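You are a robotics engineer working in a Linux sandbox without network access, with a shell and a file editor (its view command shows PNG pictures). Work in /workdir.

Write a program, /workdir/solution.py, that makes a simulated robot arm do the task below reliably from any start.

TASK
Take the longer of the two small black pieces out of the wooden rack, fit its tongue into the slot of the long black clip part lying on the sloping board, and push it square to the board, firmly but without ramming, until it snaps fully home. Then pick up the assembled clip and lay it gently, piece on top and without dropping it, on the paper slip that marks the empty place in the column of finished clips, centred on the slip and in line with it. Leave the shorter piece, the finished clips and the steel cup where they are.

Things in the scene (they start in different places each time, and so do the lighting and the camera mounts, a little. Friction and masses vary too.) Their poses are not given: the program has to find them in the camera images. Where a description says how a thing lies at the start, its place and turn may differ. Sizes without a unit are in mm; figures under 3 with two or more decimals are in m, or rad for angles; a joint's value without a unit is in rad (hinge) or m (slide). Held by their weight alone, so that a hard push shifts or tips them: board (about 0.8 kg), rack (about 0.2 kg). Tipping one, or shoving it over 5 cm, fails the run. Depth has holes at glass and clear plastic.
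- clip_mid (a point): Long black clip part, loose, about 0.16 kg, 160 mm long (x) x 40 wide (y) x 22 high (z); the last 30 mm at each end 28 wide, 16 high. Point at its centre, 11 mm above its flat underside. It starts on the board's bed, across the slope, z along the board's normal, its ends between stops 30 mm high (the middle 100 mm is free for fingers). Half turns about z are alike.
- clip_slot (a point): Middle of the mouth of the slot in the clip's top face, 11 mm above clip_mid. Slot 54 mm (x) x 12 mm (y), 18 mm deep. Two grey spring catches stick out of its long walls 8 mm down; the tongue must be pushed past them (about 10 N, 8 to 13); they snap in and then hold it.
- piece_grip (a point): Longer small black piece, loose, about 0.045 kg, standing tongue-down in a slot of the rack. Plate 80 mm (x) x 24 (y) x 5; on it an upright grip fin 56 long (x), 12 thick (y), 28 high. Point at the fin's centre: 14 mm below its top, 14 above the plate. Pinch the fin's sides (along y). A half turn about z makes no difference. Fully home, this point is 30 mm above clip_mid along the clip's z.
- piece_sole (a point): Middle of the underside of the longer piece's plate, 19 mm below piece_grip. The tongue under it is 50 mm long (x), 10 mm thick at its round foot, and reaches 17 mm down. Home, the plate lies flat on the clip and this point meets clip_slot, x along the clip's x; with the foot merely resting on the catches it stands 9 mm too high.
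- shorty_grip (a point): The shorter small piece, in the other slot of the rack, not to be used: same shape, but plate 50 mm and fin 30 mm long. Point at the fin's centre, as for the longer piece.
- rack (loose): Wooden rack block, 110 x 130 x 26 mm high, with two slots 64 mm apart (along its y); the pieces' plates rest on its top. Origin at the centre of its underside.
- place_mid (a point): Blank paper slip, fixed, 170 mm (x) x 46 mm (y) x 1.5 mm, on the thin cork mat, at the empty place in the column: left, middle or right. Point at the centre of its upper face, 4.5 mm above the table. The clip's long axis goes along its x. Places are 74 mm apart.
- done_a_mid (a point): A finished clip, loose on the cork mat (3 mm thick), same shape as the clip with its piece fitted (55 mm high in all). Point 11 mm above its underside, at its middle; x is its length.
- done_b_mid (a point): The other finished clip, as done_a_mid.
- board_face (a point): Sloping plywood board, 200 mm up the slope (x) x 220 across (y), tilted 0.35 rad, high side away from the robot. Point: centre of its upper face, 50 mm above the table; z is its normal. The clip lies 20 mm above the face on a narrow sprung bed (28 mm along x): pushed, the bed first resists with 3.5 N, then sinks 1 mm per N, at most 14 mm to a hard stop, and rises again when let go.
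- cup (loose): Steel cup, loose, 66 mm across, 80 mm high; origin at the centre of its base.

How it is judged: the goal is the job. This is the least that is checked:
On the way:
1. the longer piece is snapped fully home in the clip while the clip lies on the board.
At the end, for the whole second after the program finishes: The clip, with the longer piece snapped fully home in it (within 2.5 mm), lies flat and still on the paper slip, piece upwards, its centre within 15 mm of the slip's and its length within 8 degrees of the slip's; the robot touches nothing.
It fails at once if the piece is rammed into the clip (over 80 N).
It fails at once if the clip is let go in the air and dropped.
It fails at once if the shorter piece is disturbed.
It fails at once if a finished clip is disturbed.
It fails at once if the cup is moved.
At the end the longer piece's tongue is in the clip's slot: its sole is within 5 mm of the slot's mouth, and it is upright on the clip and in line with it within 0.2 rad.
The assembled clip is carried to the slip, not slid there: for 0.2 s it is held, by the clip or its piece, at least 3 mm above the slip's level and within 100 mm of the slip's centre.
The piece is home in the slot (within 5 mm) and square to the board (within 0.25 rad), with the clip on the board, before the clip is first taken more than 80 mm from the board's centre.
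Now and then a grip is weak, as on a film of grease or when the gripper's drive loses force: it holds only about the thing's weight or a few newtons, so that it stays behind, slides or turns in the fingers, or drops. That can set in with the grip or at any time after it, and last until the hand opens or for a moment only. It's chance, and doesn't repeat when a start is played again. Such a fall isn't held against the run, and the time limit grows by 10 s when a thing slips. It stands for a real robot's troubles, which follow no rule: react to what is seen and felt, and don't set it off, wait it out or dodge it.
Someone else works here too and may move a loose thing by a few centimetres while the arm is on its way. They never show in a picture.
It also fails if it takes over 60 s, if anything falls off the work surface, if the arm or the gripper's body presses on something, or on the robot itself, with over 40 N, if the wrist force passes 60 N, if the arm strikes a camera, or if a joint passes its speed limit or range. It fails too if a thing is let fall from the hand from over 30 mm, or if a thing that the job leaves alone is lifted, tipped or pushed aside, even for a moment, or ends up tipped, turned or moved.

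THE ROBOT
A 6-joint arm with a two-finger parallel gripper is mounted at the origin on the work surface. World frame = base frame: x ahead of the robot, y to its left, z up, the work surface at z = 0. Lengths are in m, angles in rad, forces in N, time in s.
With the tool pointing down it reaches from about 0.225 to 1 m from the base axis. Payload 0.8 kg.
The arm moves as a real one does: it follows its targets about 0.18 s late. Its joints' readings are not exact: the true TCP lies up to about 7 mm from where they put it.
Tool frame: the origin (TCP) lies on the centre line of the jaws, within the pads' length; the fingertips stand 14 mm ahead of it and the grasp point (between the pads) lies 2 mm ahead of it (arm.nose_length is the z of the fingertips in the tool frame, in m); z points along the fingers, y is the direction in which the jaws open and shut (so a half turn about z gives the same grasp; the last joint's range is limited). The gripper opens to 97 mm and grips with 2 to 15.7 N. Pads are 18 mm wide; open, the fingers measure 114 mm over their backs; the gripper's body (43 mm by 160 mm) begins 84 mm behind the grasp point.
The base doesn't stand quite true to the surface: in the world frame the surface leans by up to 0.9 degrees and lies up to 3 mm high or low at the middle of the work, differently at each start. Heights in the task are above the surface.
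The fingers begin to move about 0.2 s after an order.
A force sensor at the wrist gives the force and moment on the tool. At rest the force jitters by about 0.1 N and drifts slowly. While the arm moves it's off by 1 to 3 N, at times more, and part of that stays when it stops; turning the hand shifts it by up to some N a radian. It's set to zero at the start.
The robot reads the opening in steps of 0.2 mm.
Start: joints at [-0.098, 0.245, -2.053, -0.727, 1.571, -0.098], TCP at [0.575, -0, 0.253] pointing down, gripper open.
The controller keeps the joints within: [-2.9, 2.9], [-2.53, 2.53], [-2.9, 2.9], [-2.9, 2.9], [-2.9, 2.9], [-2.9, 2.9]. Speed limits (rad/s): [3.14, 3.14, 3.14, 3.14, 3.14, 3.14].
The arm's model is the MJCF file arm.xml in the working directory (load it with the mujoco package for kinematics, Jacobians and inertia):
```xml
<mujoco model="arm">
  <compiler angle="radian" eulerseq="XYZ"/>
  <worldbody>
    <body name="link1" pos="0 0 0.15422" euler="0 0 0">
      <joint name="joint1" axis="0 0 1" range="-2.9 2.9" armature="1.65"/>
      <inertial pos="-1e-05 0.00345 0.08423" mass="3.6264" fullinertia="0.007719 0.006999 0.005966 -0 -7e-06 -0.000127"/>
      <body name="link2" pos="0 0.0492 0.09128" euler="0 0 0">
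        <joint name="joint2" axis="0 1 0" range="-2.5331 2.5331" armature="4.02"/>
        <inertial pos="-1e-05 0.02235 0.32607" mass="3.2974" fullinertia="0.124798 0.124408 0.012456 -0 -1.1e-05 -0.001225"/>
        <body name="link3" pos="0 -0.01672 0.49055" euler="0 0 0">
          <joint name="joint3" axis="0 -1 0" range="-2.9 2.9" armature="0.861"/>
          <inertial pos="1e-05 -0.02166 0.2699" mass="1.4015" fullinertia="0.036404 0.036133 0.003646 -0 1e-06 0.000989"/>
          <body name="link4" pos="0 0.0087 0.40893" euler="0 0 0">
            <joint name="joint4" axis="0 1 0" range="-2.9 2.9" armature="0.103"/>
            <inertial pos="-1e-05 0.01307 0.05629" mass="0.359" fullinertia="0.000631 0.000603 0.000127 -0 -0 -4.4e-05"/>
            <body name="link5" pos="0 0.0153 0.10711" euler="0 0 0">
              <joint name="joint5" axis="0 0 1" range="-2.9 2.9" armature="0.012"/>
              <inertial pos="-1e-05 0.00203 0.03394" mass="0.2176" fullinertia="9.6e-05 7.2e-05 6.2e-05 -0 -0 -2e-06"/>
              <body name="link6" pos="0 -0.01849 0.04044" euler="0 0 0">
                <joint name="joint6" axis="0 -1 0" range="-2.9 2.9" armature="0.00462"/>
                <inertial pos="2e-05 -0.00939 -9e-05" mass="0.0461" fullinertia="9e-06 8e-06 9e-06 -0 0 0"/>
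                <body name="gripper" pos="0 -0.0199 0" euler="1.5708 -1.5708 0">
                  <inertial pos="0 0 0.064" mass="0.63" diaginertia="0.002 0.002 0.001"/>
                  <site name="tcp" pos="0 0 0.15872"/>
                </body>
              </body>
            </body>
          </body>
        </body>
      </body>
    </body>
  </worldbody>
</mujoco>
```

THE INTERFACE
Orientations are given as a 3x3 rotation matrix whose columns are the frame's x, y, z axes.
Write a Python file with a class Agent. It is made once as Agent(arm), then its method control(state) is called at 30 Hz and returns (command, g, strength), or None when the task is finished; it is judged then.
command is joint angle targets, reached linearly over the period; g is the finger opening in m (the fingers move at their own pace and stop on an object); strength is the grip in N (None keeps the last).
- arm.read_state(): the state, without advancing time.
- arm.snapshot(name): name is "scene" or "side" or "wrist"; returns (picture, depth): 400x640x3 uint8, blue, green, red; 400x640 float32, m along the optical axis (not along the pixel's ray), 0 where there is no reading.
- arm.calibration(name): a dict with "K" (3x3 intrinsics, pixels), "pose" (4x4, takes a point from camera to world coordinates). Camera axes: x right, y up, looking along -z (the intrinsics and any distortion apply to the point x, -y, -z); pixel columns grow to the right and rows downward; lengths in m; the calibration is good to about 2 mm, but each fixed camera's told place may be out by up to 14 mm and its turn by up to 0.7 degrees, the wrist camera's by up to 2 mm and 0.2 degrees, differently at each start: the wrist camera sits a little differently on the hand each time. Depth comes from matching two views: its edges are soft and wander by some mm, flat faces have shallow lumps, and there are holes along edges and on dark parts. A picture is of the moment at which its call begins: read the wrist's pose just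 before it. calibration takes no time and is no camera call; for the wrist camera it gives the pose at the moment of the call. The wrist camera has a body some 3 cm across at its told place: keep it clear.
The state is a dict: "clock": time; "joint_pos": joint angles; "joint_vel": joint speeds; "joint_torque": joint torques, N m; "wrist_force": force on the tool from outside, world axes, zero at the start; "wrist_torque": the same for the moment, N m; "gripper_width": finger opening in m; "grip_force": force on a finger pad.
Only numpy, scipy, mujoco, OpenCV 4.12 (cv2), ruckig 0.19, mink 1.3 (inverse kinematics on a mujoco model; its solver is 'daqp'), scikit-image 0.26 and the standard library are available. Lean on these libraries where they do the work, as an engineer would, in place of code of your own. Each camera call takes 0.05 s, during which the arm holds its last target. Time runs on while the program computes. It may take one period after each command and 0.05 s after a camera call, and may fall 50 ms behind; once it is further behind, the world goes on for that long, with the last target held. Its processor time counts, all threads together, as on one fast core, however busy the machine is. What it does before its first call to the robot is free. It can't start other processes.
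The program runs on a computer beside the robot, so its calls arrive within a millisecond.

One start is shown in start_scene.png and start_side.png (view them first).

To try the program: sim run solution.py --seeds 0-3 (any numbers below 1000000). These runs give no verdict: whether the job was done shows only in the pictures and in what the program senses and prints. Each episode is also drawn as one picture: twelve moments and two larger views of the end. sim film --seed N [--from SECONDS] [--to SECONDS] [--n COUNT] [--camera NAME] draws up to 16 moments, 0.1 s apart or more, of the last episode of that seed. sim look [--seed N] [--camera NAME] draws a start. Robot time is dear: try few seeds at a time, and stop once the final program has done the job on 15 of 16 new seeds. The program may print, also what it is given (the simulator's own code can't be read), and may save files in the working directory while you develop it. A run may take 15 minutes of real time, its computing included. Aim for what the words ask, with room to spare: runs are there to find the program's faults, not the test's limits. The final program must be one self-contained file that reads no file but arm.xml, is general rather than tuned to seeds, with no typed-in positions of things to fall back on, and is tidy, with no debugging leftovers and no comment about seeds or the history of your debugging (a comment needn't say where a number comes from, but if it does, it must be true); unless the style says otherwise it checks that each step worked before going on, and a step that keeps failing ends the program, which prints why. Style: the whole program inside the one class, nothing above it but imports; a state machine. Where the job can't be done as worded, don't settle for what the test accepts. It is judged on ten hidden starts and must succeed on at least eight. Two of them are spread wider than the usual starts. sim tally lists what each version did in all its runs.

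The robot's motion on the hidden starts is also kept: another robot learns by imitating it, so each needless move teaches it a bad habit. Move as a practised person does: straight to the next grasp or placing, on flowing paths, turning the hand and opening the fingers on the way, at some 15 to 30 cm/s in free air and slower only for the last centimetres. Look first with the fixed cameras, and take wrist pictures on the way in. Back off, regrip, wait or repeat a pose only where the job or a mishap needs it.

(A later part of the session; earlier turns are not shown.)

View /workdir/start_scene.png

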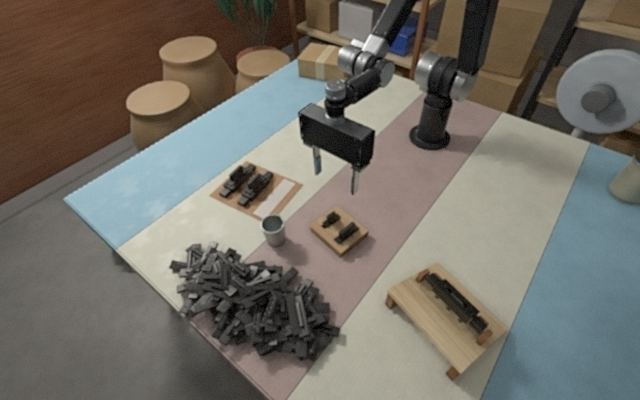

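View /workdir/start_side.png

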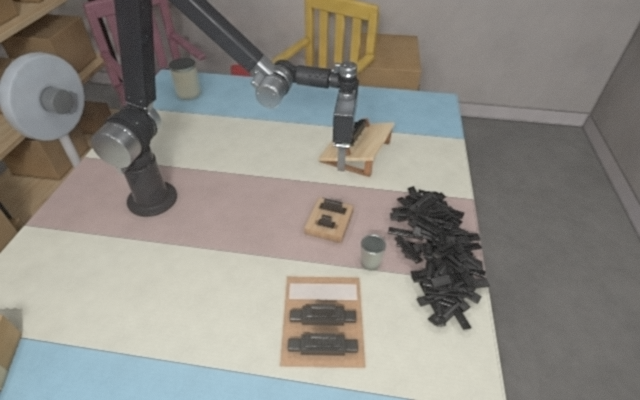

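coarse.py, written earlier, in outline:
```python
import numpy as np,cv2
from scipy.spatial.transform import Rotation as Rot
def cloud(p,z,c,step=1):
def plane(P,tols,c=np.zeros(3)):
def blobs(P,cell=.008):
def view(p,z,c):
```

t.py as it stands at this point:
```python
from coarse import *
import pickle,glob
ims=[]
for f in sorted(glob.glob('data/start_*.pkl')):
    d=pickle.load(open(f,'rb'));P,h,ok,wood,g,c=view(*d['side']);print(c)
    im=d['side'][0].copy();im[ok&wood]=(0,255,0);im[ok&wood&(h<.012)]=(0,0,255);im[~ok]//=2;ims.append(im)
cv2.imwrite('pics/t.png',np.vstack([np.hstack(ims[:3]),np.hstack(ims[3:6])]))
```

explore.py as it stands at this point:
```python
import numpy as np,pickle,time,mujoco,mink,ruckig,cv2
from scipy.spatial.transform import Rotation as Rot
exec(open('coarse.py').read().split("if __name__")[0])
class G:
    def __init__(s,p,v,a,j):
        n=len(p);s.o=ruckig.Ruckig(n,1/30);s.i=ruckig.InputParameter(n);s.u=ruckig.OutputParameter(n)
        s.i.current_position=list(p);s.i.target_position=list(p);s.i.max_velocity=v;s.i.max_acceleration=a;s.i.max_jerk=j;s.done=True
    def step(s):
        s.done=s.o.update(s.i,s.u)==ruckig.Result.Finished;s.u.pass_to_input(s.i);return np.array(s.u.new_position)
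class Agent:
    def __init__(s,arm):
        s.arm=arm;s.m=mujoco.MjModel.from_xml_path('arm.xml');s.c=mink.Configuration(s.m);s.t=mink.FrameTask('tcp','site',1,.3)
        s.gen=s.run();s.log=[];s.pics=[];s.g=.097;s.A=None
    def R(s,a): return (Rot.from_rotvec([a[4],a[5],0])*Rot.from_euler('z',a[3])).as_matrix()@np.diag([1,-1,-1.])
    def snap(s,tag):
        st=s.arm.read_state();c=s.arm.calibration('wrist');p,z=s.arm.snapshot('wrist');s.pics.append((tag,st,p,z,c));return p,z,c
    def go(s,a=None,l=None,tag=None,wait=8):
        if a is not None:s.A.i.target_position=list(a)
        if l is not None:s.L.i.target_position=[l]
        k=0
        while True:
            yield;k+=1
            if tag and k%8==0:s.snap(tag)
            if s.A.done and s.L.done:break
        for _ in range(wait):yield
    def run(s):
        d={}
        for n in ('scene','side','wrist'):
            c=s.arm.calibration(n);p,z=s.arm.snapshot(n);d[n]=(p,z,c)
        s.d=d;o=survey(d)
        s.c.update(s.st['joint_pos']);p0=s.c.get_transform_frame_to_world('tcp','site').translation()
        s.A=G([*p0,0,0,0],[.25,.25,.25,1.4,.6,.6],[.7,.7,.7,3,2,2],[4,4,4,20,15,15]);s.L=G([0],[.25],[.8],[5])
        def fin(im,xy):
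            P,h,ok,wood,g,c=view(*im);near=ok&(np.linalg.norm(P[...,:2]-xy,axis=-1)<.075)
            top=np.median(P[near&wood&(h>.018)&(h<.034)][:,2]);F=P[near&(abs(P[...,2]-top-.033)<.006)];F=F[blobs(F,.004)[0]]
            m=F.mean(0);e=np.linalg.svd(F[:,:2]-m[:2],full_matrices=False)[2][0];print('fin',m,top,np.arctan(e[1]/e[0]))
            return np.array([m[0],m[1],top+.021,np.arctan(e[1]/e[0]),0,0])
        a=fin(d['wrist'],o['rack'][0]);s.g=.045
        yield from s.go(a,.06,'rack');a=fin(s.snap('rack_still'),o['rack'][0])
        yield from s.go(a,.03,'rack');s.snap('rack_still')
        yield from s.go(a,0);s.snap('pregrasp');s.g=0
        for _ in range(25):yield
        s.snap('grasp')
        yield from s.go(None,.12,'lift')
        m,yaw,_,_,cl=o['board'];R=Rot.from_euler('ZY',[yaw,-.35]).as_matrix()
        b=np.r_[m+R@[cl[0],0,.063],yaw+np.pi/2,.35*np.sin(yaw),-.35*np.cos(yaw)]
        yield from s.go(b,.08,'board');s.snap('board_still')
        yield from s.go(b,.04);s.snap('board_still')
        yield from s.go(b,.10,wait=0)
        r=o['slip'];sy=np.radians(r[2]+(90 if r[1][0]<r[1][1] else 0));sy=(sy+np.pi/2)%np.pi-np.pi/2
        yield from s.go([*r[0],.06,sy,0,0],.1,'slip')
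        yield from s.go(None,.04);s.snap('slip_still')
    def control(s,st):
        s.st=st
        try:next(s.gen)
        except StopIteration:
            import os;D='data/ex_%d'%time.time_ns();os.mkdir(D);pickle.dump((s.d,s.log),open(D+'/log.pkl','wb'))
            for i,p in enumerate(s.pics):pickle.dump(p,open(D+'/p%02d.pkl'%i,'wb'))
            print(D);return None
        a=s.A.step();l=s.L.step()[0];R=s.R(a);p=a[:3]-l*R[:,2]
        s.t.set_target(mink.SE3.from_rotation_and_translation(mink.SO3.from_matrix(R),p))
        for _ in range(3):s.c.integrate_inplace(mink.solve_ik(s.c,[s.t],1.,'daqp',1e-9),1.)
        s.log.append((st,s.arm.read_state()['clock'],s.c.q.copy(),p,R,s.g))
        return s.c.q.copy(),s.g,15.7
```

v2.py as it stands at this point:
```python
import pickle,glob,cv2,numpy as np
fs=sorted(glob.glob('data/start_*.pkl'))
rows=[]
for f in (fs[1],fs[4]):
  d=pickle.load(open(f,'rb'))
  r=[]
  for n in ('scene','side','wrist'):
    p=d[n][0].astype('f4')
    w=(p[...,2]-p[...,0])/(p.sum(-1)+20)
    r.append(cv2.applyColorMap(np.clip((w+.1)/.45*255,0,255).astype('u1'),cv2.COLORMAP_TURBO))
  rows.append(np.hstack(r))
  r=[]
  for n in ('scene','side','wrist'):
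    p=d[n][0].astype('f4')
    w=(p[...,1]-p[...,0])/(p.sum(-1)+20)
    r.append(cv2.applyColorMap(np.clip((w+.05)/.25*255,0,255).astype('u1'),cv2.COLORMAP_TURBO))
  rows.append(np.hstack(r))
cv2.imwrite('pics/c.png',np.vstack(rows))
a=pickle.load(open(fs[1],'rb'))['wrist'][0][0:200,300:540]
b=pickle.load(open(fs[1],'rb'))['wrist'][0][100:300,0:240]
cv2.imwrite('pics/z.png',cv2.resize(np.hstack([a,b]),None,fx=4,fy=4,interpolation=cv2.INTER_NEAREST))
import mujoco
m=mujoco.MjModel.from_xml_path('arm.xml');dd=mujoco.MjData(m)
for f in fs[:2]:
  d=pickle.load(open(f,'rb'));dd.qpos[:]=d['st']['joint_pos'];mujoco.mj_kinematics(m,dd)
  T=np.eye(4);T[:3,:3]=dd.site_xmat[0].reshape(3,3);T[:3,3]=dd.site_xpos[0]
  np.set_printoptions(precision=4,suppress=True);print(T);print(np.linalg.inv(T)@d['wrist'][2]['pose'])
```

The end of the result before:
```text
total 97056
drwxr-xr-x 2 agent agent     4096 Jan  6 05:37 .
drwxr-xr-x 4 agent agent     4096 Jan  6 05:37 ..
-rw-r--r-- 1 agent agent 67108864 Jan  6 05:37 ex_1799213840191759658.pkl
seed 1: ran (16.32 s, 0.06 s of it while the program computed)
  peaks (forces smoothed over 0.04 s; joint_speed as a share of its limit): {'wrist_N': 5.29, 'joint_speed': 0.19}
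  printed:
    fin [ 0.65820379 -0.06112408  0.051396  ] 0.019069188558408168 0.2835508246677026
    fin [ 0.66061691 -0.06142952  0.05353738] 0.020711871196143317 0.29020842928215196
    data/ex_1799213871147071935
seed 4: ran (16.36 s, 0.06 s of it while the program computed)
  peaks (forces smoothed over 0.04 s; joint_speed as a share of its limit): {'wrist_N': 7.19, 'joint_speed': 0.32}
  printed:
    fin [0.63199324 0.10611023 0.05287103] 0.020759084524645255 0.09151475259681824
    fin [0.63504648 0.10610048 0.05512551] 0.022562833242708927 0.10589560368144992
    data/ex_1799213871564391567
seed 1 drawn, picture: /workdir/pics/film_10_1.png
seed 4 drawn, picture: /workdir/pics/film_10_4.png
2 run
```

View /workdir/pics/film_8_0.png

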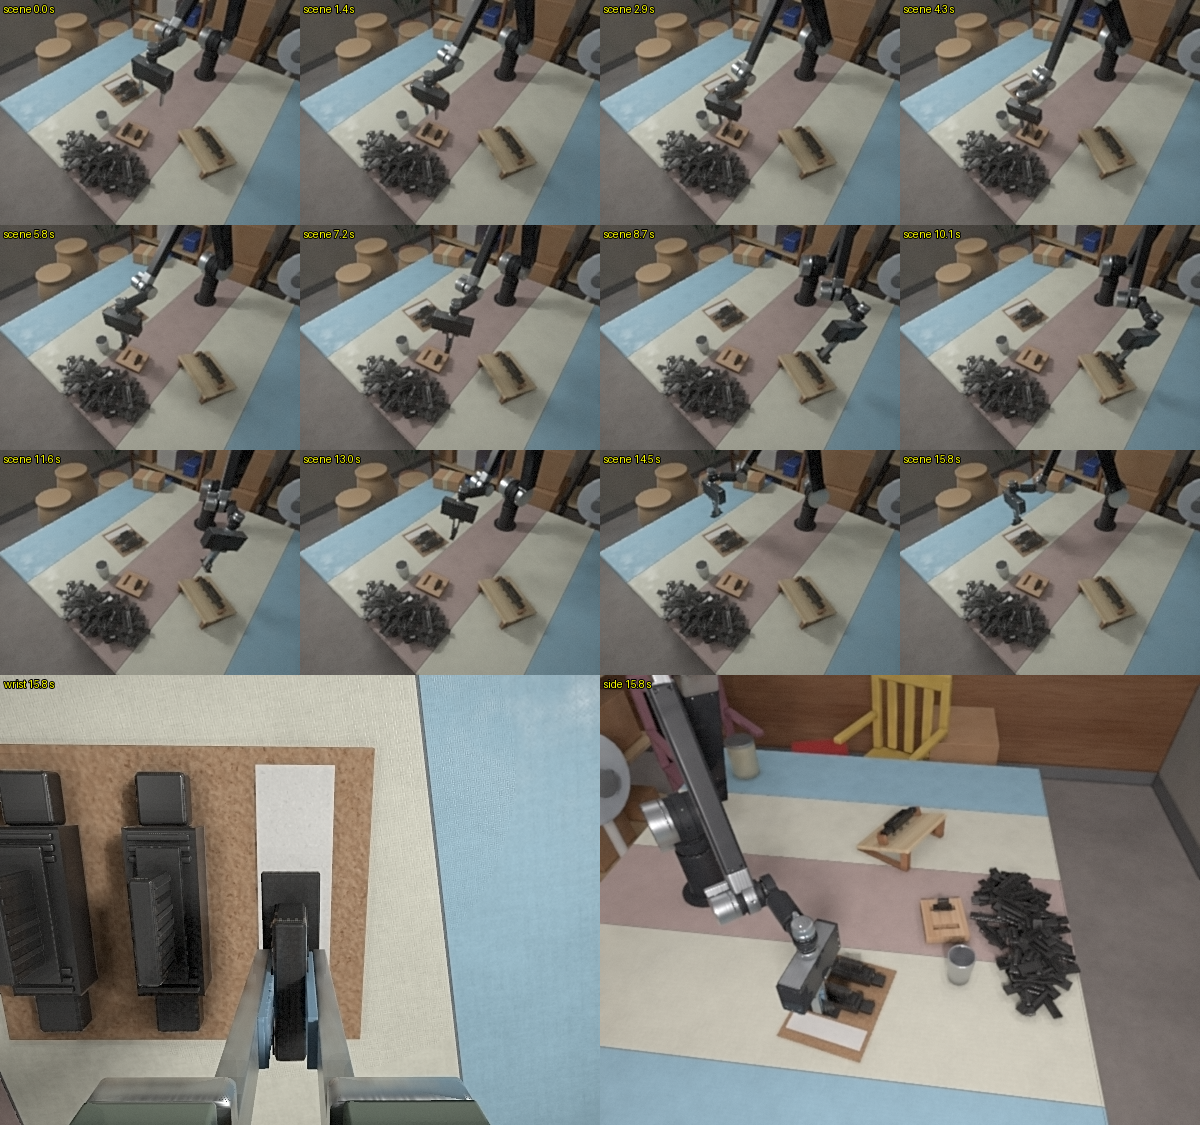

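```bash
cd /workdir; cat > v3.py <<'E'
import pickle,glob,cv2,numpy as np,sys,mujoco
from coarse import *
np.set_printoptions(precision=2,suppress=True,linewidth=170)
Ds=sorted(glob.glob('data/ex_*'))
P=[pickle.load(open(f,'rb')) for f in sorted(glob.glob(Ds[0]+'/p*.pkl'))]
ims=[]
for i,p in enumerate(P):
    im=cv2.resize(p[2],(384,240),interpolation=cv2.INTER_AREA);cv2.putText(im,f'{i} {p[0]} {p[1]["clock"]:.1f}',(5,15),0,.5,(0,255,255));ims.append(im)
while len(ims)%5:ims.append(ims[0]*0)
cv2.imwrite('pics/t.png',np.vstack([np.hstack(ims[i:i+5]) for i in range(0,len(ims),5)]))
rows=[]
for D in Ds:
  P=[pickle.load(open(f,'rb')) for f in sorted(glob.glob(D+'/p*.pkl'))]
  for p in P:
    if p[0]=='board_still':
        z=p[3];h=cv2.applyColorMap(np.clip((z-.12)/.2*255,0,255).astype('u1'),cv2.COLORMAP_TURBO);h[z==0]=0
        rows.append(np.vstack([p[2][:,200:440],h[:,200:440]]))
cv2.imwrite('pics/z.png',cv2.resize(np.hstack(rows),None,fx=2,fy=2,interpolation=cv2.INTER_CUBIC))
m=mujoco.MjModel.from_xml_path('arm.xml');dd=mujoco.MjData(m)
d,log=pickle.load(open(Ds[0]+'/log.pkl','rb'))
for st,t,q,p,R,g in log[::4]:
    dd.qpos[:]=st['joint_pos'];mujoco.mj_kinematics(m,dd)
    print('%.2f %.2f'%(st['clock'],t),p*1e3,(dd.site_xpos[0]-p)*1e3,(st['joint_pos']-q)*1e3,st['wrist_force'],'%.1f %.1f'%(st['gripper_width']*1e3,st['grip_force']))
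E
python v3.py
```

View /workdir/pics/t.png

View /workdir/pics/z.png

```text
0.00 0.21 [574.52   0.02 251.73] [-0.02  0.02 -0.01] [0.04 0.2  1.26 3.13 0.01 0.17] [0. 0. 0.] 96.5 0.0
0.34 0.34 [577.55  -2.86 252.49] [-3.05  2.9  -0.76] [ 4.5  -3.87 -6.9  -0.96 -0.   18.79] [ 0.08 -0.06  0.08] 96.5 0.0
0.47 0.53 [586.81  -9.79 254.53] [-12.27   9.71  -2.75] [ 14.45 -16.9  -31.69 -12.77   0.06  50.87] [-0.23  0.88 -0.06] 91.5 0.0
0.66 0.66 [596.92 -16.9  250.17] [-14.17  10.97   5.95] [ 15.77 -33.96 -31.15  -1.52   0.03  56.74] [ 0.32  0.62 -0.28] 66.0 0.0
0.79 0.84 [607.04 -24.   232.9 ] [-15.41  11.48  21.01] [ 15.86 -58.28 -18.49  36.74   0.03  63.3 ] [-0.06  0.51  0.48] 48.0 0.0
0.97 0.97 [617.16 -31.11 203.22] [-14.     9.84  35.68] [ 12.93 -79.11  -2.4   77.28  -0.01  57.54] [0.84 0.14 0.29] 45.0 0.0
1.11 1.16 [627.27 -38.21 169.91] [-14.85  10.7   48.62] [  13.69 -103.93   -2.01  100.35    0.     62.64] [-0.75  0.66 -0.29] 45.0 0.0
1.29 1.29 [637.39 -45.32 137.73] [-14.28   9.68  43.44] [ 11.75 -96.79 -10.94  89.    -0.04  56.76] [-0.08  0.14  1.52] 45.0 0.0
1.43 1.48 [647.5  -52.42 113.76] [-15.21  10.69  40.78] [ 12.68 -94.35 -23.1   72.3    0.03  61.7 ] [ 2.45  1.33 -0.72] 45.0 0.0
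1.61 1.61 [656.15 -59.11 102.12] [-13.48   9.33  19.02] [ 10.64 -52.42 -28.78  29.24   0.04  54.25] [-0.62  2.46 -1.34] 45.0 0.0
1.74 1.79 [658.2  -61.12 100.07] [-7.27  5.5   7.63] [  6.35 -23.41 -16.64  10.51  -0.05  32.71] [-0.5   0.62 -0.81] 45.0 0.0
1.93 1.93 [658.2  -61.12 100.07] [-1.2   0.73  0.79] [ 0.77 -3.   -2.46  1.88 -0.01  6.07] [0.72 0.11 0.3 ] 45.0 0.0
2.06 2.06 [658.2  -61.12 100.07] [-0.19  0.14  0.65] [ 0.16 -1.43 -0.57  0.49  0.    1.32] [0.17 0.51 0.24] 45.0 0.0
2.24 2.24 [658.82 -61.23  99.73] [-0.58  0.21  0.85] [ 0.16 -2.24 -1.75 -0.12  0.01  2.22] [0.5  0.45 0.01] 45.0 0.0
2.38 2.38 [660.59 -61.41  92.28] [-2.04  0.33  7.9 ] [ -0.06 -16.96  -3.87  12.71  -0.01   5.1 ] [0.21 0.67 0.27] 45.0 0.0
2.56 2.56 [660.62 -61.43  78.98] [-0.17  0.01 14.77] [ -0.03 -27.67   1.89  28.46  -0.01   1.43] [ 0.39  1.06 -0.59] 45.0 0.0
2.69 2.69 [660.62 -61.43  72.09] [ 0.59 -0.11 13.05] [ -0.01 -23.81   2.9   25.24  -0.     0.36] [0.31 0.04 0.56] 45.0 0.0
2.88 2.88 [660.62 -61.43  71.71] [ 1.06 -0.2   2.58] [-0.02 -3.68  2.92  5.95  0.02  0.07] [ 0.19  0.77 -0.23] 45.0 0.0
3.01 3.01 [660.62 -61.43  71.71] [ 1.41 -0.3   1.18] [-0.06 -0.54  2.95  1.44 -0.    0.  ] [-0.16  0.43  0.04] 45.0 0.0
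3.14 3.19 [660.62 -61.43  71.68] [ 1.62 -0.3   1.31] [-0.01 -0.49  2.95  0.33 -0.01 -0.03] [0.07 0.51 0.15] 45.0 0.0
3.33 3.33 [660.62 -61.43  67.87] [ 1.71 -0.3   5.2 ] [ 0.01 -7.76  3.4   7.64  0.    0.  ] [-0.01  0.56  0.12] 45.0 0.0
3.46 3.46 [660.62 -61.43  55.51] [ 1.49 -0.28 15.51] [ -0.03 -27.85   3.31  27.45   0.01  -0.  ] [0.1  0.42 0.86] 45.0 0.0
3.59 3.59 [660.62 -61.43  44.18] [ 0.81 -0.16 18.02] [ -0.03 -33.87   1.46  33.05   0.     0.  ] [ 0.34  0.56 -0.93] 45.0 0.0
3.73 3.73 [660.62 -61.43  41.71] [-0.1  -0.03  8.04] [ -0.07 -15.87   0.15  16.99  -0.02  -0.06] [ 1.    1.03 -1.16] 45.0 0.0
3.86 3.86 [660.62 -61.43  41.71] [-0.55  0.08  1.04] [-0.03 -2.81 -0.23  5.06 -0.01 -0.01] [ 0.01  0.65 -0.6 ] 45.0 0.0
3.99 3.99 [660.62 -61.43  41.71] [-0.23  0.02  0.09] [-0.02 -0.49 -0.19  1.14 -0.05 -0.02] [-0.01  0.55  0.18] 45.0 0.0
4.17 4.17 [660.62 -61.43  41.71] [-0.06 -0.03  0.21] [-0.06 -0.45 -0.22  0.1  -0.01  0.03] [0.19 0.63 0.06] 45.0 0.0
4.31 4.31 [660.62 -61.43  41.71] [-0.02 -0.03  0.24] [-0.04 -0.45 -0.18  0.02  0.    0.01] [0.18 0.57 0.03] 45.0 0.0
4.44 4.44 [660.62 -61.43  41.71] [-0.03 -0.    0.23] [-0.01 -0.45 -0.23 -0.02  0.   -0.01] [0.15 0.6  0.03] 31.3 0.0
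4.58 4.58 [660.62 -61.43  41.71] [ 0.   -0.03  0.25] [-0.07 -0.45 -0.17 -0.04  0.11 -0.04] [0.39 0.28 0.53] 11.9 1.3
4.71 4.71 [660.62 -61.43  41.71] [ 0.02 -0.02  0.28] [-0.04 -0.49 -0.17 -0.08  0.05 -0.01] [0.12 0.52 0.74] 11.9 15.7
4.84 4.84 [660.62 -61.43  41.71] [-0.01  0.02  0.26] [ 0.01 -0.48 -0.2  -0.03  0.06 -0.01] [0.1  0.6  0.73] 11.9 15.7
5.03 5.03 [660.62 -61.43  41.96] [ 0.15 -0.05 -0.02] [-0.05  0.28 -0.12 -1.41  0.05 -0.01] [-1.13  0.6   4.43] 11.9 15.7
5.16 5.16 [660.62 -61.43  48.33] [ 0.13 -0.05 -6.39] [ -0.05  12.7   -0.04 -13.7    0.03  -0.02] [-1.07  0.57  4.39] 11.9 15.7
5.34 5.34 [660.62 -61.43  68.23] [ -1.84   0.33 -25.47] [  0.01  46.56  -1.27 -38.88  -0.02   0.  ] [-0.6  -0.01 -1.27] 11.9 15.7
5.47 5.47 [660.62 -61.43  99.32] [ -2.07   0.35 -44.95] [ -0.04  81.79  -7.1  -78.88   0.    -0.03] [ 0.34  0.26 -1.16] 11.9 15.7
5.66 5.66 [660.62 -61.43 131.21] [ -3.91   0.7  -42.14] [ -0.    70.76 -18.38 -78.08   0.01  -0.01] [ 0.88  0.37 -0.43] 11.9 15.7
5.79 5.79 [660.62 -61.43 153.11] [ -4.61   0.81 -40.64] [ -0.03  64.41 -24.12 -76.96   0.02  -0.03] [ 0.25  0.84 -1.16] 11.9 15.7
5.97 5.97 [660.62 -61.43 161.18] [ -3.83   0.67 -18.24] [ -0.02  25.38 -15.26 -31.96  -0.01  -0.03] [-1.34 -0.02 -0.38] 11.9 6.4
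6.11 6.11 [660.62 -61.43 161.71] [-2.2   0.38 -6.97] [ -0.02   8.55  -7.25 -11.21   0.    -0.04] [ 0.19  1.22 -0.36] 11.9 6.4
6.24 6.24 [660.62 -61.43 161.71] [-1.25  0.23 -2.76] [ 0.02  2.87 -3.14 -2.92 -0.04  0.  ] [-0.11  0.82 -0.05] 11.9 6.4
6.38 6.38 [660.58 -61.39 161.71] [-0.76  0.08 -1.59] [-0.1   1.61 -1.42 -0.43  0.06  0.08] [-0.41  0.67 -0.63] 11.9 6.4
6.51 6.51 [656.26 -57.69 160.63] [ 3.84 -3.64  0.18] [-5.52  5.81 19.54 27.25  3.63  9.94] [ 0.18  0.37 -0.58] 11.9 6.4
6.64 6.69 [643.9  -43.45 152.54] [ 17.7  -18.39  10.96] [-24.89   7.38  75.07  97.06   5.18  47.38] [1.09 0.08 0.28] 11.9 6.4
6.83 6.83 [631.34 -17.29 142.89] [ 20.3  -35.98  15.44] [-53.31  -0.5   86.29 120.73   6.81  73.94] [ 0.06  0.31 -1.53] 11.9 6.4
6.96 7.01 [618.82  15.83 142.24] [ 22.98 -51.12   8.43] [-81.02  10.28  87.25 115.44  11.92  78.84] [-1.54  0.98  0.05] 11.9 6.4
7.14 7.14 [605.88  49.7  147.68] [ 21.12 -50.51  -3.34] [-85.9   24.94  67.25  79.61  16.71  65.5 ] [ 0.2   1.71 -0.23] 11.9 6.4
7.28 7.33 [592.93  83.58 153.3 ] [ 23.88 -55.92  -6.  ] [-100.45   28.29   64.16   74.25   23.68   67.07] [ 0.89 -1.24 -1.16] 11.9 6.4
7.46 7.46 [579.99 117.46 158.84] [ 22.14 -50.59  -5.29] [-96.56  21.26  48.27  58.52  27.69  57.15] [1.14 0.18 1.22] 11.9 6.4
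7.59 7.64 [567.06 151.33 164.31] [ 24.44 -55.43  -6.06] [-110.54   19.59   42.82   55.05   35.91   59.4 ] [-0.21  0.44 -0.95] 11.9 6.4
7.78 7.78 [554.15 185.19 169.7 ] [ 22.49 -50.02  -5.13] [-104.37   12.89   28.44   40.32   38.75   51.75] [ 0.23 -0.34  0.99] 11.9 6.4
7.91 7.96 [541.26 216.53 175.02] [ 24.7  -52.35  -5.88] [-113.15   11.46   23.15   35.77   46.49   59.21] [-0.47  0.36  0.99] 11.9 6.4
8.09 8.09 [528.43 237.77 180.26] [ 22.66 -35.79  -4.93] [-85.18  11.16  24.49  33.4   42.54  56.99] [-0.01  1.48 -0.3 ] 11.9 6.4
8.22 8.28 [519.38 246.75 184.88] [ 20.87 -23.07  -5.02] [-63.59  14.06  29.29  34.09  39.46  38.73] [-0.08  2.19 -0.83] 11.9 6.4
8.41 8.41 [518.27 247.82 185.65] [ 7.86 -6.58 -0.91] [-20.83   4.7   11.47  10.18  14.72   9.29] [0.76 1.34 0.32] 11.9 6.4
8.54 8.54 [518.27 247.82 185.65] [ 2.72 -2.1   0.11] [-6.75  1.02  3.94  3.17  4.48  2.41] [-0.24  1.75 -0.52] 11.9 6.4
8.68 8.68 [518.27 247.82 185.65] [ 1.08 -0.75  0.17] [-2.35  0.31  1.58  1.04  1.16  0.56] [-0.11  1.2  -0.37] 11.9 6.4
8.86 8.86 [518.92 247.66 183.8 ] [-0.28 -0.09  1.87] [ 0.08 -4.8   0.35  5.24 -0.06  0.84] [-0.03  1.19  0.06] 11.9 6.4
8.99 8.99 [522.83 246.69 172.78] [-3.89  1.11 13.48] [  4.96 -34.91  -1.58  31.28  -1.39   4.85] [-0.08  1.24 -0.43] 11.9 6.4
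9.12 9.12 [528.23 245.35 157.54] [-7.42  3.26 25.65] [ 11.37 -64.8   -5.37  51.47  -3.21   8.31] [-0.27  1.24  1.14] 11.9 6.4
9.26 9.26 [531.29 244.59 148.9 ] [-8.18  3.37 18.16] [ 12.32 -49.82  -8.37  41.12  -4.22   6.67] [0.48 1.74 0.12] 11.9 6.4
9.39 9.39 [531.58 244.52 148.08] [-6.13  0.85  3.67] [  6.15 -16.58  -8.41  16.22  -1.95   2.61] [-0.45  1.07 -1.51] 11.9 6.4
9.53 9.53 [531.58 244.52 148.08] [-2.83  0.01 -0.52] [ 2.23 -2.95 -4.24  4.22 -0.92  0.69] [ 0.    1.35 -0.33] 11.9 6.4
9.66 9.66 [531.58 244.52 148.08] [-0.93 -0.03 -0.06] [ 0.74 -1.09 -1.59  0.86 -0.45  0.15] [0.22 1.16 0.16] 11.9 6.4
9.84 9.84 [530.92 244.68 149.93] [ 0.42 -0.2  -1.61] [-0.61  4.31  0.13 -4.46  0.04 -0.74] [-0.04  1.35  0.28] 11.9 6.4
9.97 9.97 [526.72 245.73 161.79] [  4.7   -1.26 -13.43] [ -5.66  36.85   4.06 -34.23   1.46  -5.6 ] [-0.12  1.45  0.03] 11.9 6.4
10.11 10.11 [519.71 247.46 181.58] [ 10.16  -3.68 -29.8 ] [-14.09  78.48   8.05 -66.27   3.76 -13.01] [ 0.52  1.28 -0.32] 11.9 6.4
10.24 10.24 [513.72 248.95 198.47] [ 13.42  -3.84 -28.14] [-17.47  79.18   9.21 -72.86   5.8  -13.26] [0.4  1.04 0.98] 11.9 6.4
10.38 10.38 [511.68 249.45 204.23] [ 10.85  -2.24 -13.92] [-12.8   45.16   9.1  -44.05   4.45  -8.72] [0.72 0.94 0.4 ] 11.9 6.4
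10.51 10.51 [511.82 249.21 204.27] [ 5.58 -0.9  -2.52] [ -5.79  13.68   6.04 -15.09   0.97  -3.62] [ 0.91  0.81 -0.04] 11.9 6.4
10.64 10.64 [513.6  243.68 202.39] [0.39 5.   1.56] [ 12.01   3.92   2.02 -12.85 -12.58 -14.51] [ 0.22  1.14 -0.48] 11.9 6.4
10.82 10.82 [515.81 226.55 200.36] [-3.19 19.47  1.69] [ 41.48   7.63   9.64  -7.24 -22.12 -36.41] [-0.21  2.54  0.21] 11.9 6.4
10.96 10.96 [518.04 197.85 198.29] [-3.88 38.02  2.54] [ 77.52  14.38  24.56   0.59 -32.95 -43.21] [-0.02  2.16  1.76] 11.9 6.4
11.14 11.14 [520.28 164.29 196.2 ] [-2.92 38.85  2.03] [ 80.27  13.03  23.42   3.86 -31.16 -25.46] [ 0.43  0.82 -0.89] 11.9 6.4
11.28 11.28 [522.53 130.55 194.07] [-3.64 48.59  2.34] [101.79  13.11  23.07   1.32 -36.23 -24.9 ] [0.65 2.57 0.11] 11.9 6.4
11.46 11.46 [524.79  96.8  191.91] [-2.66 40.84  2.21] [ 86.9    7.77  12.07  -6.54 -29.31 -18.68] [ 1.07 -0.18 -0.63] 11.9 6.4
11.59 11.59 [527.05  63.05 189.71] [-3.11 49.1   3.02] [104.3    5.44   6.47 -15.95 -31.8  -21.27] [-1.42  1.77 -0.23] 11.9 6.4
11.78 11.78 [529.32  29.29 187.49] [-2.46 40.98  2.53] [ 86.65   0.83  -2.35 -19.44 -24.48 -17.76] [ 0.32  0.04 -0.25] 11.9 6.4
11.91 11.91 [531.6   -4.46 185.22] [-3.65 49.16  2.74] [101.93  -3.15 -12.14 -29.79 -25.16 -22.16] [-0.37  1.8   1.39] 11.9 6.4
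12.09 12.09 [533.89 -38.22 182.93] [-7.16 41.47  0.62] [ 82.91  -9.42 -26.09 -29.74 -18.38 -20.22] [ 1.58  0.38 -2.27] 11.9 6.4
12.22 12.22 [536.18 -71.97 180.6 ] [-7.82 49.88  3.06] [ 95.8  -18.87 -37.99 -40.98 -17.52 -26.8 ] [-0.39  2.3   1.46] 11.9 6.4
12.41 12.41 [ 538.47 -105.73  178.24] [-6.71 42.11  4.42] [ 76.56 -24.08 -40.2  -38.18 -11.8  -25.43] [-0.1  -0.62  1.22] 11.9 6.4
12.54 12.54 [ 540.77 -139.49  175.84] [-7.4  50.45  4.98] [ 87.15 -31.09 -53.88 -49.56  -9.79 -34.31] [-0.49  0.91  0.84] 11.9 6.4
12.72 12.72 [ 543.07 -173.25  173.41] [-6.5  42.66  4.63] [ 68.67 -31.41 -52.95 -44.21  -5.51 -32.56] [-0.53 -1.78  1.09] 11.9 6.4
12.86 12.86 [ 545.38 -207.01  170.95] [-7.15 50.98  5.21] [ 77.35 -39.53 -68.5  -55.81  -2.68 -43.32] [ 0.16  0.81 -0.86] 11.9 6.4
13.04 13.04 [ 547.69 -240.77  168.45] [-6.22 43.12  4.88] [ 60.38 -38.1  -64.59 -48.74   0.07 -40.43] [-0.42  0.02  1.02] 11.9 6.4
13.18 13.18 [ 550.   -271.94  165.91] [-5.81 48.1   5.23] [ 63.63 -43.37 -76.16 -58.97   3.66 -56.29] [0.09 2.54 1.  ] 11.9 6.4
13.36 13.36 [ 552.31 -292.95  163.35] [-3.82 29.76  4.04] [ 35.16 -30.35 -53.97 -44.7    7.85 -58.77] [ 0.58 -0.21 -0.46] 11.9 6.4
13.49 13.49 [ 554.49 -301.72  160.77] [-4.03 19.19  4.28] [ 19.43 -25.12 -44.76 -43.25   9.   -53.43] [-1.4  -0.58 -0.15] 11.9 6.4
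13.68 13.68 [ 555.1  -302.76  160.  ] [-1.28  4.37  1.57] [  3.87  -7.34 -12.6  -13.47   2.54 -14.01] [ 0.49 -0.38 -0.4 ] 11.9 6.4
13.81 13.81 [ 555.1  -302.76  160.  ] [-0.37  1.25  0.19] [ 1.05 -1.65 -3.43 -3.55  0.87 -3.56] [ 0.62 -0.11 -0.9 ] 11.9 6.4
13.94 13.94 [ 555.1  -302.76  160.  ] [-0.15  0.64  0.04] [ 0.6  -0.69 -1.28 -0.81  0.37 -0.71] [ 0.02  0.51 -0.87] 11.9 6.4
14.07 14.07 [ 555.1  -302.76  158.02] [-0.02  0.37  2.06] [ 0.42 -3.91  0.66  4.49  0.17 -0.12] [ 0.09  0.54 -0.59] 11.9 6.4
14.21 14.21 [ 555.1  -302.76  145.4 ] [-0.13  0.29 13.65] [  0.23 -24.69   7.96  34.11   0.11   0.03] [0.17 0.31 0.28] 11.9 6.4
14.34 14.34 [ 555.1  -302.76  124.34] [ 2.03 -1.21 29.33] [  0.18 -50.48  17.93  63.61   0.05   0.02] [-0.59  0.02  0.73] 11.9 6.4
14.47 14.47 [ 555.1  -302.76  106.36] [ 3.35 -2.19 31.51] [  0.04 -54.12  19.04  65.82   0.05   0.01] [-0.88  1.64 -0.49] 11.9 6.4
14.61 14.61 [ 555.1  -302.76  100.22] [ 2.39 -1.6  17.4 ] [ -0.02 -29.9   11.7   38.56   0.06  -0.  ] [ 0.79  0.59 -0.57] 11.9 6.4
14.74 14.74 [ 555.1  -302.76  100.  ] [ 1.02 -0.73  4.61] [-0.07 -7.55  4.98 13.    0.02  0.04] [ 0.13 -0.23 -0.4 ] 11.9 6.4
14.88 14.88 [ 555.1  -302.76  100.  ] [ 0.57 -0.43  1.15] [-0.07 -1.43  2.13  3.39  0.03  0.06] [ 0.13  0.25 -0.28] 11.9 6.4
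```

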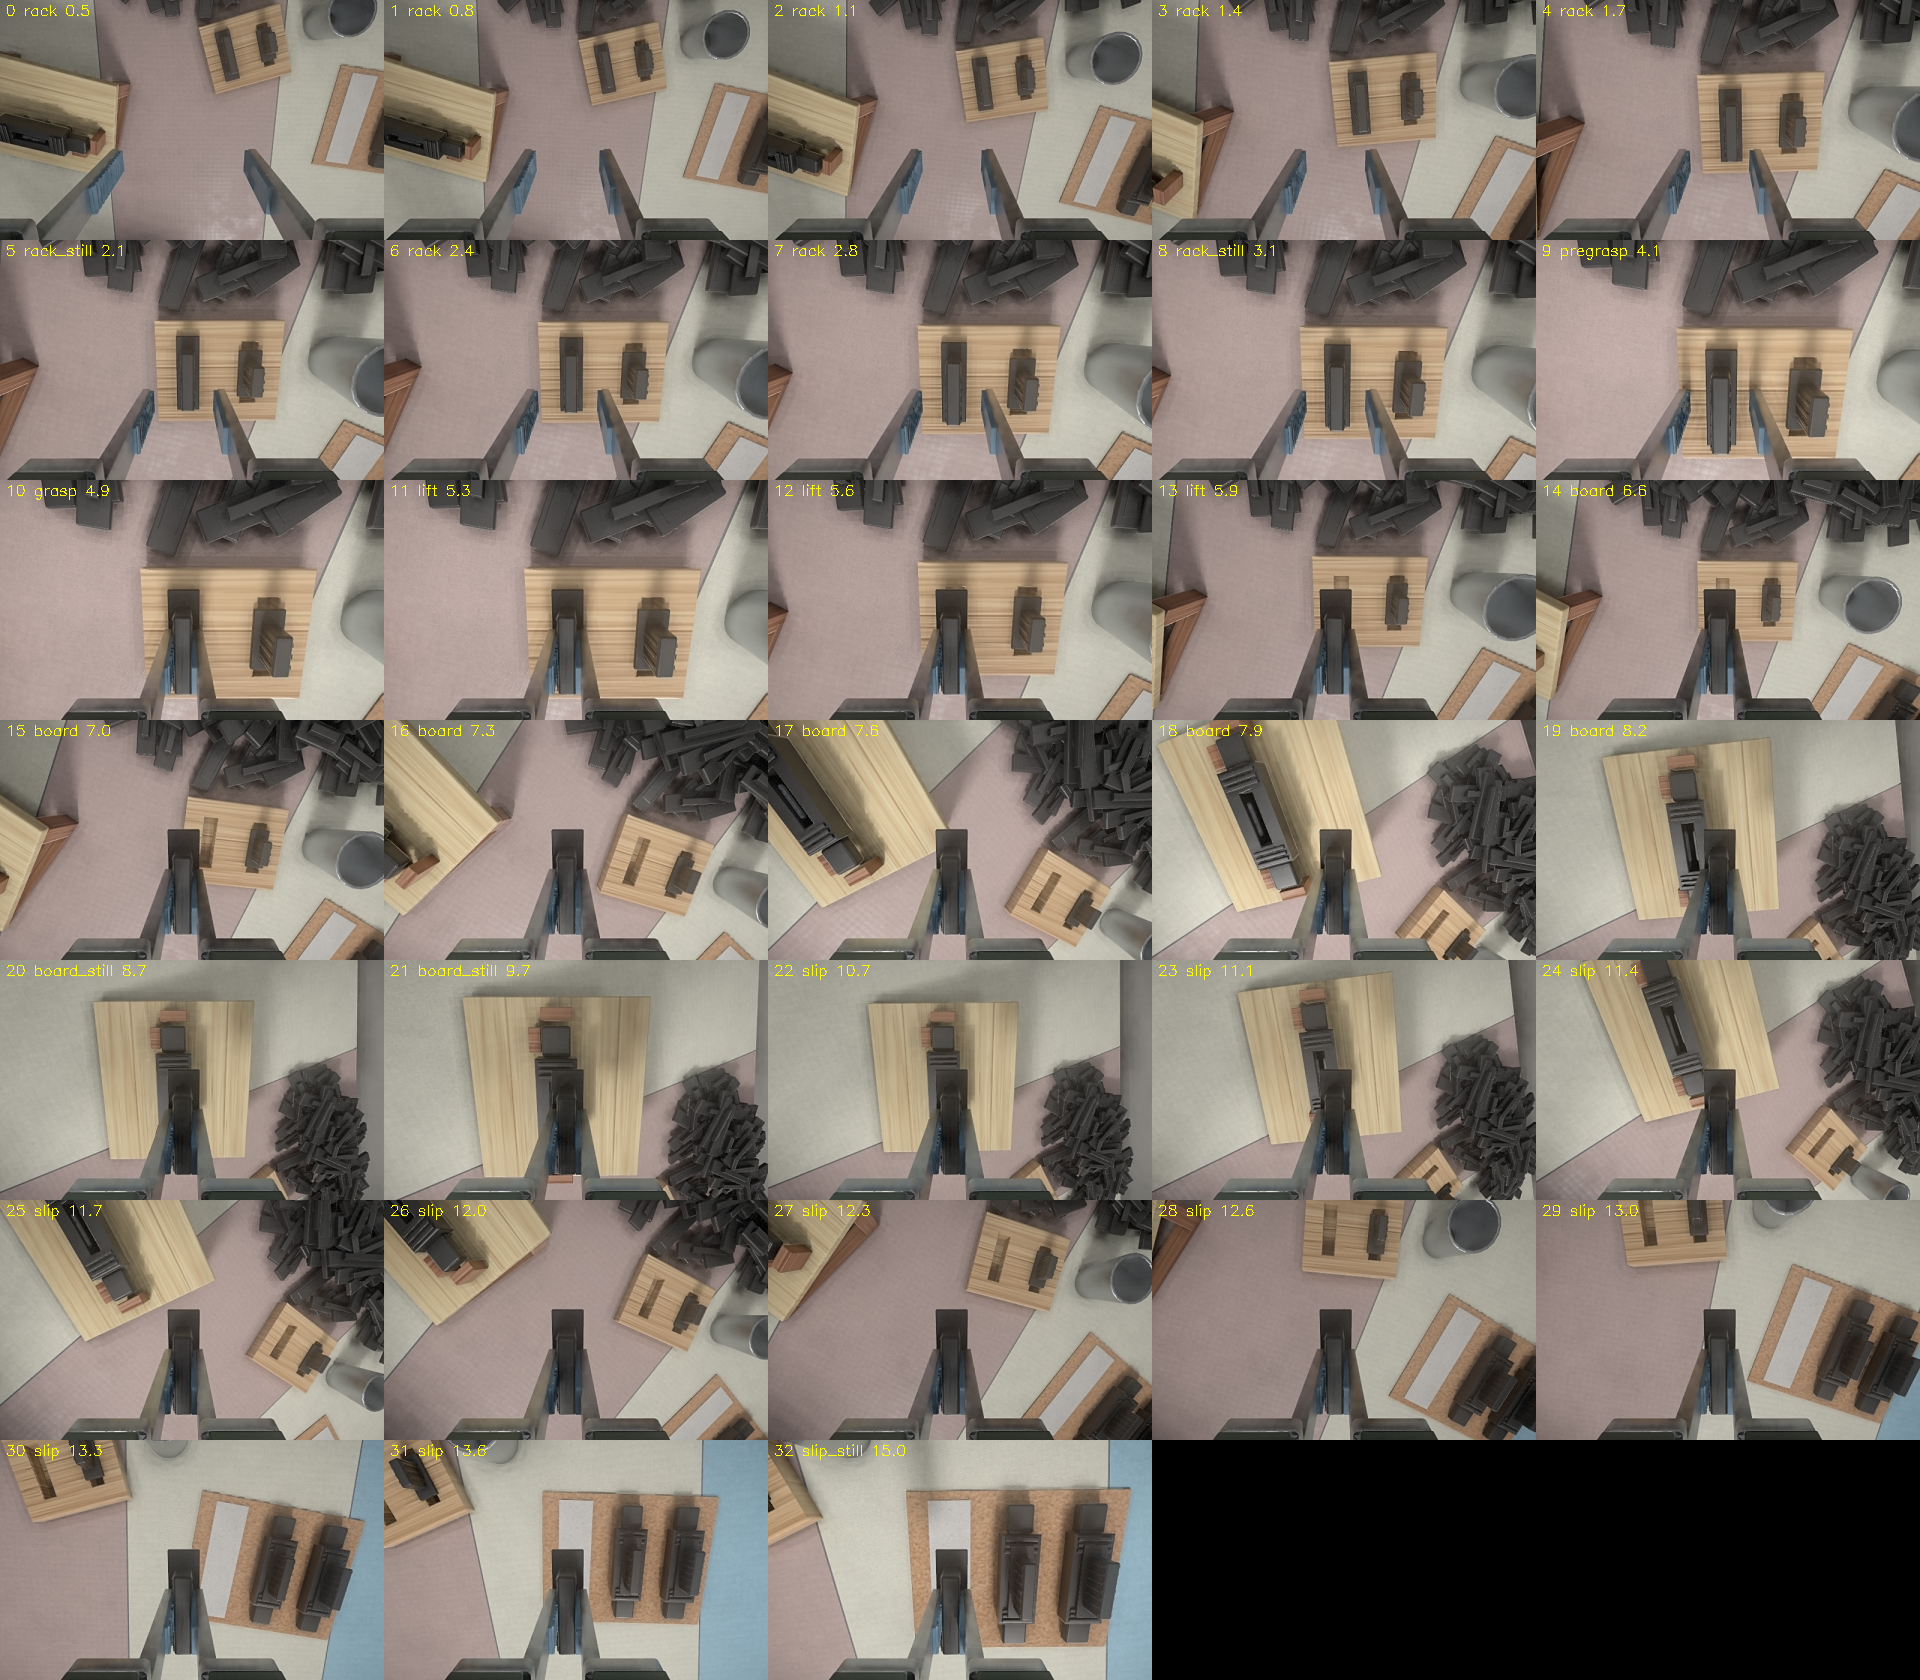

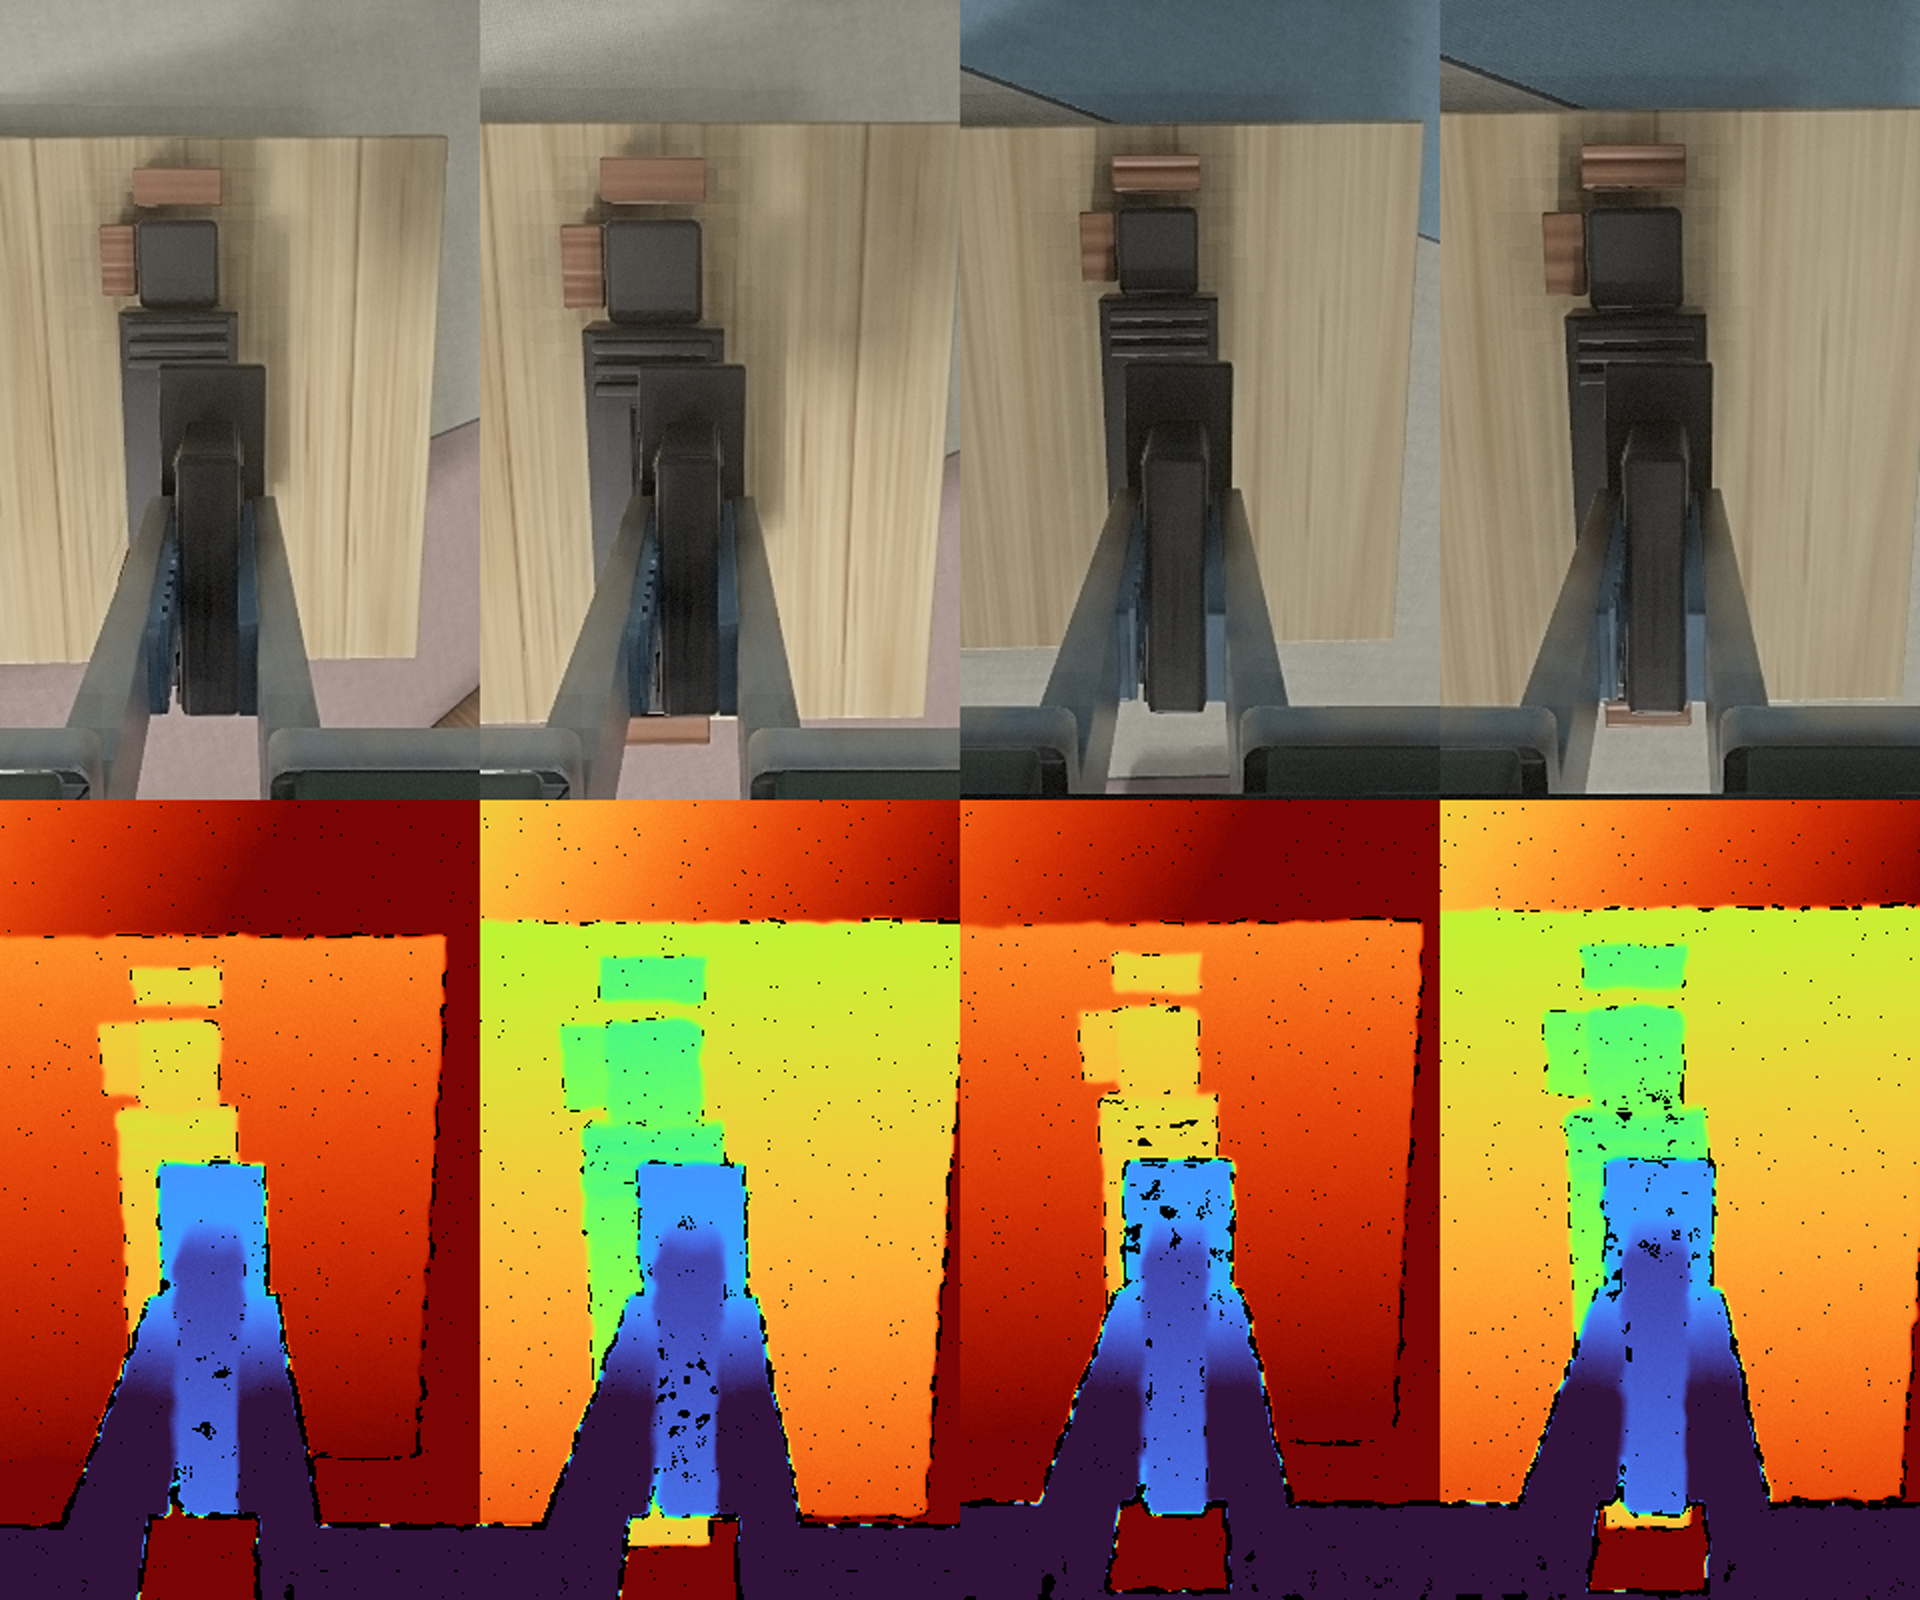

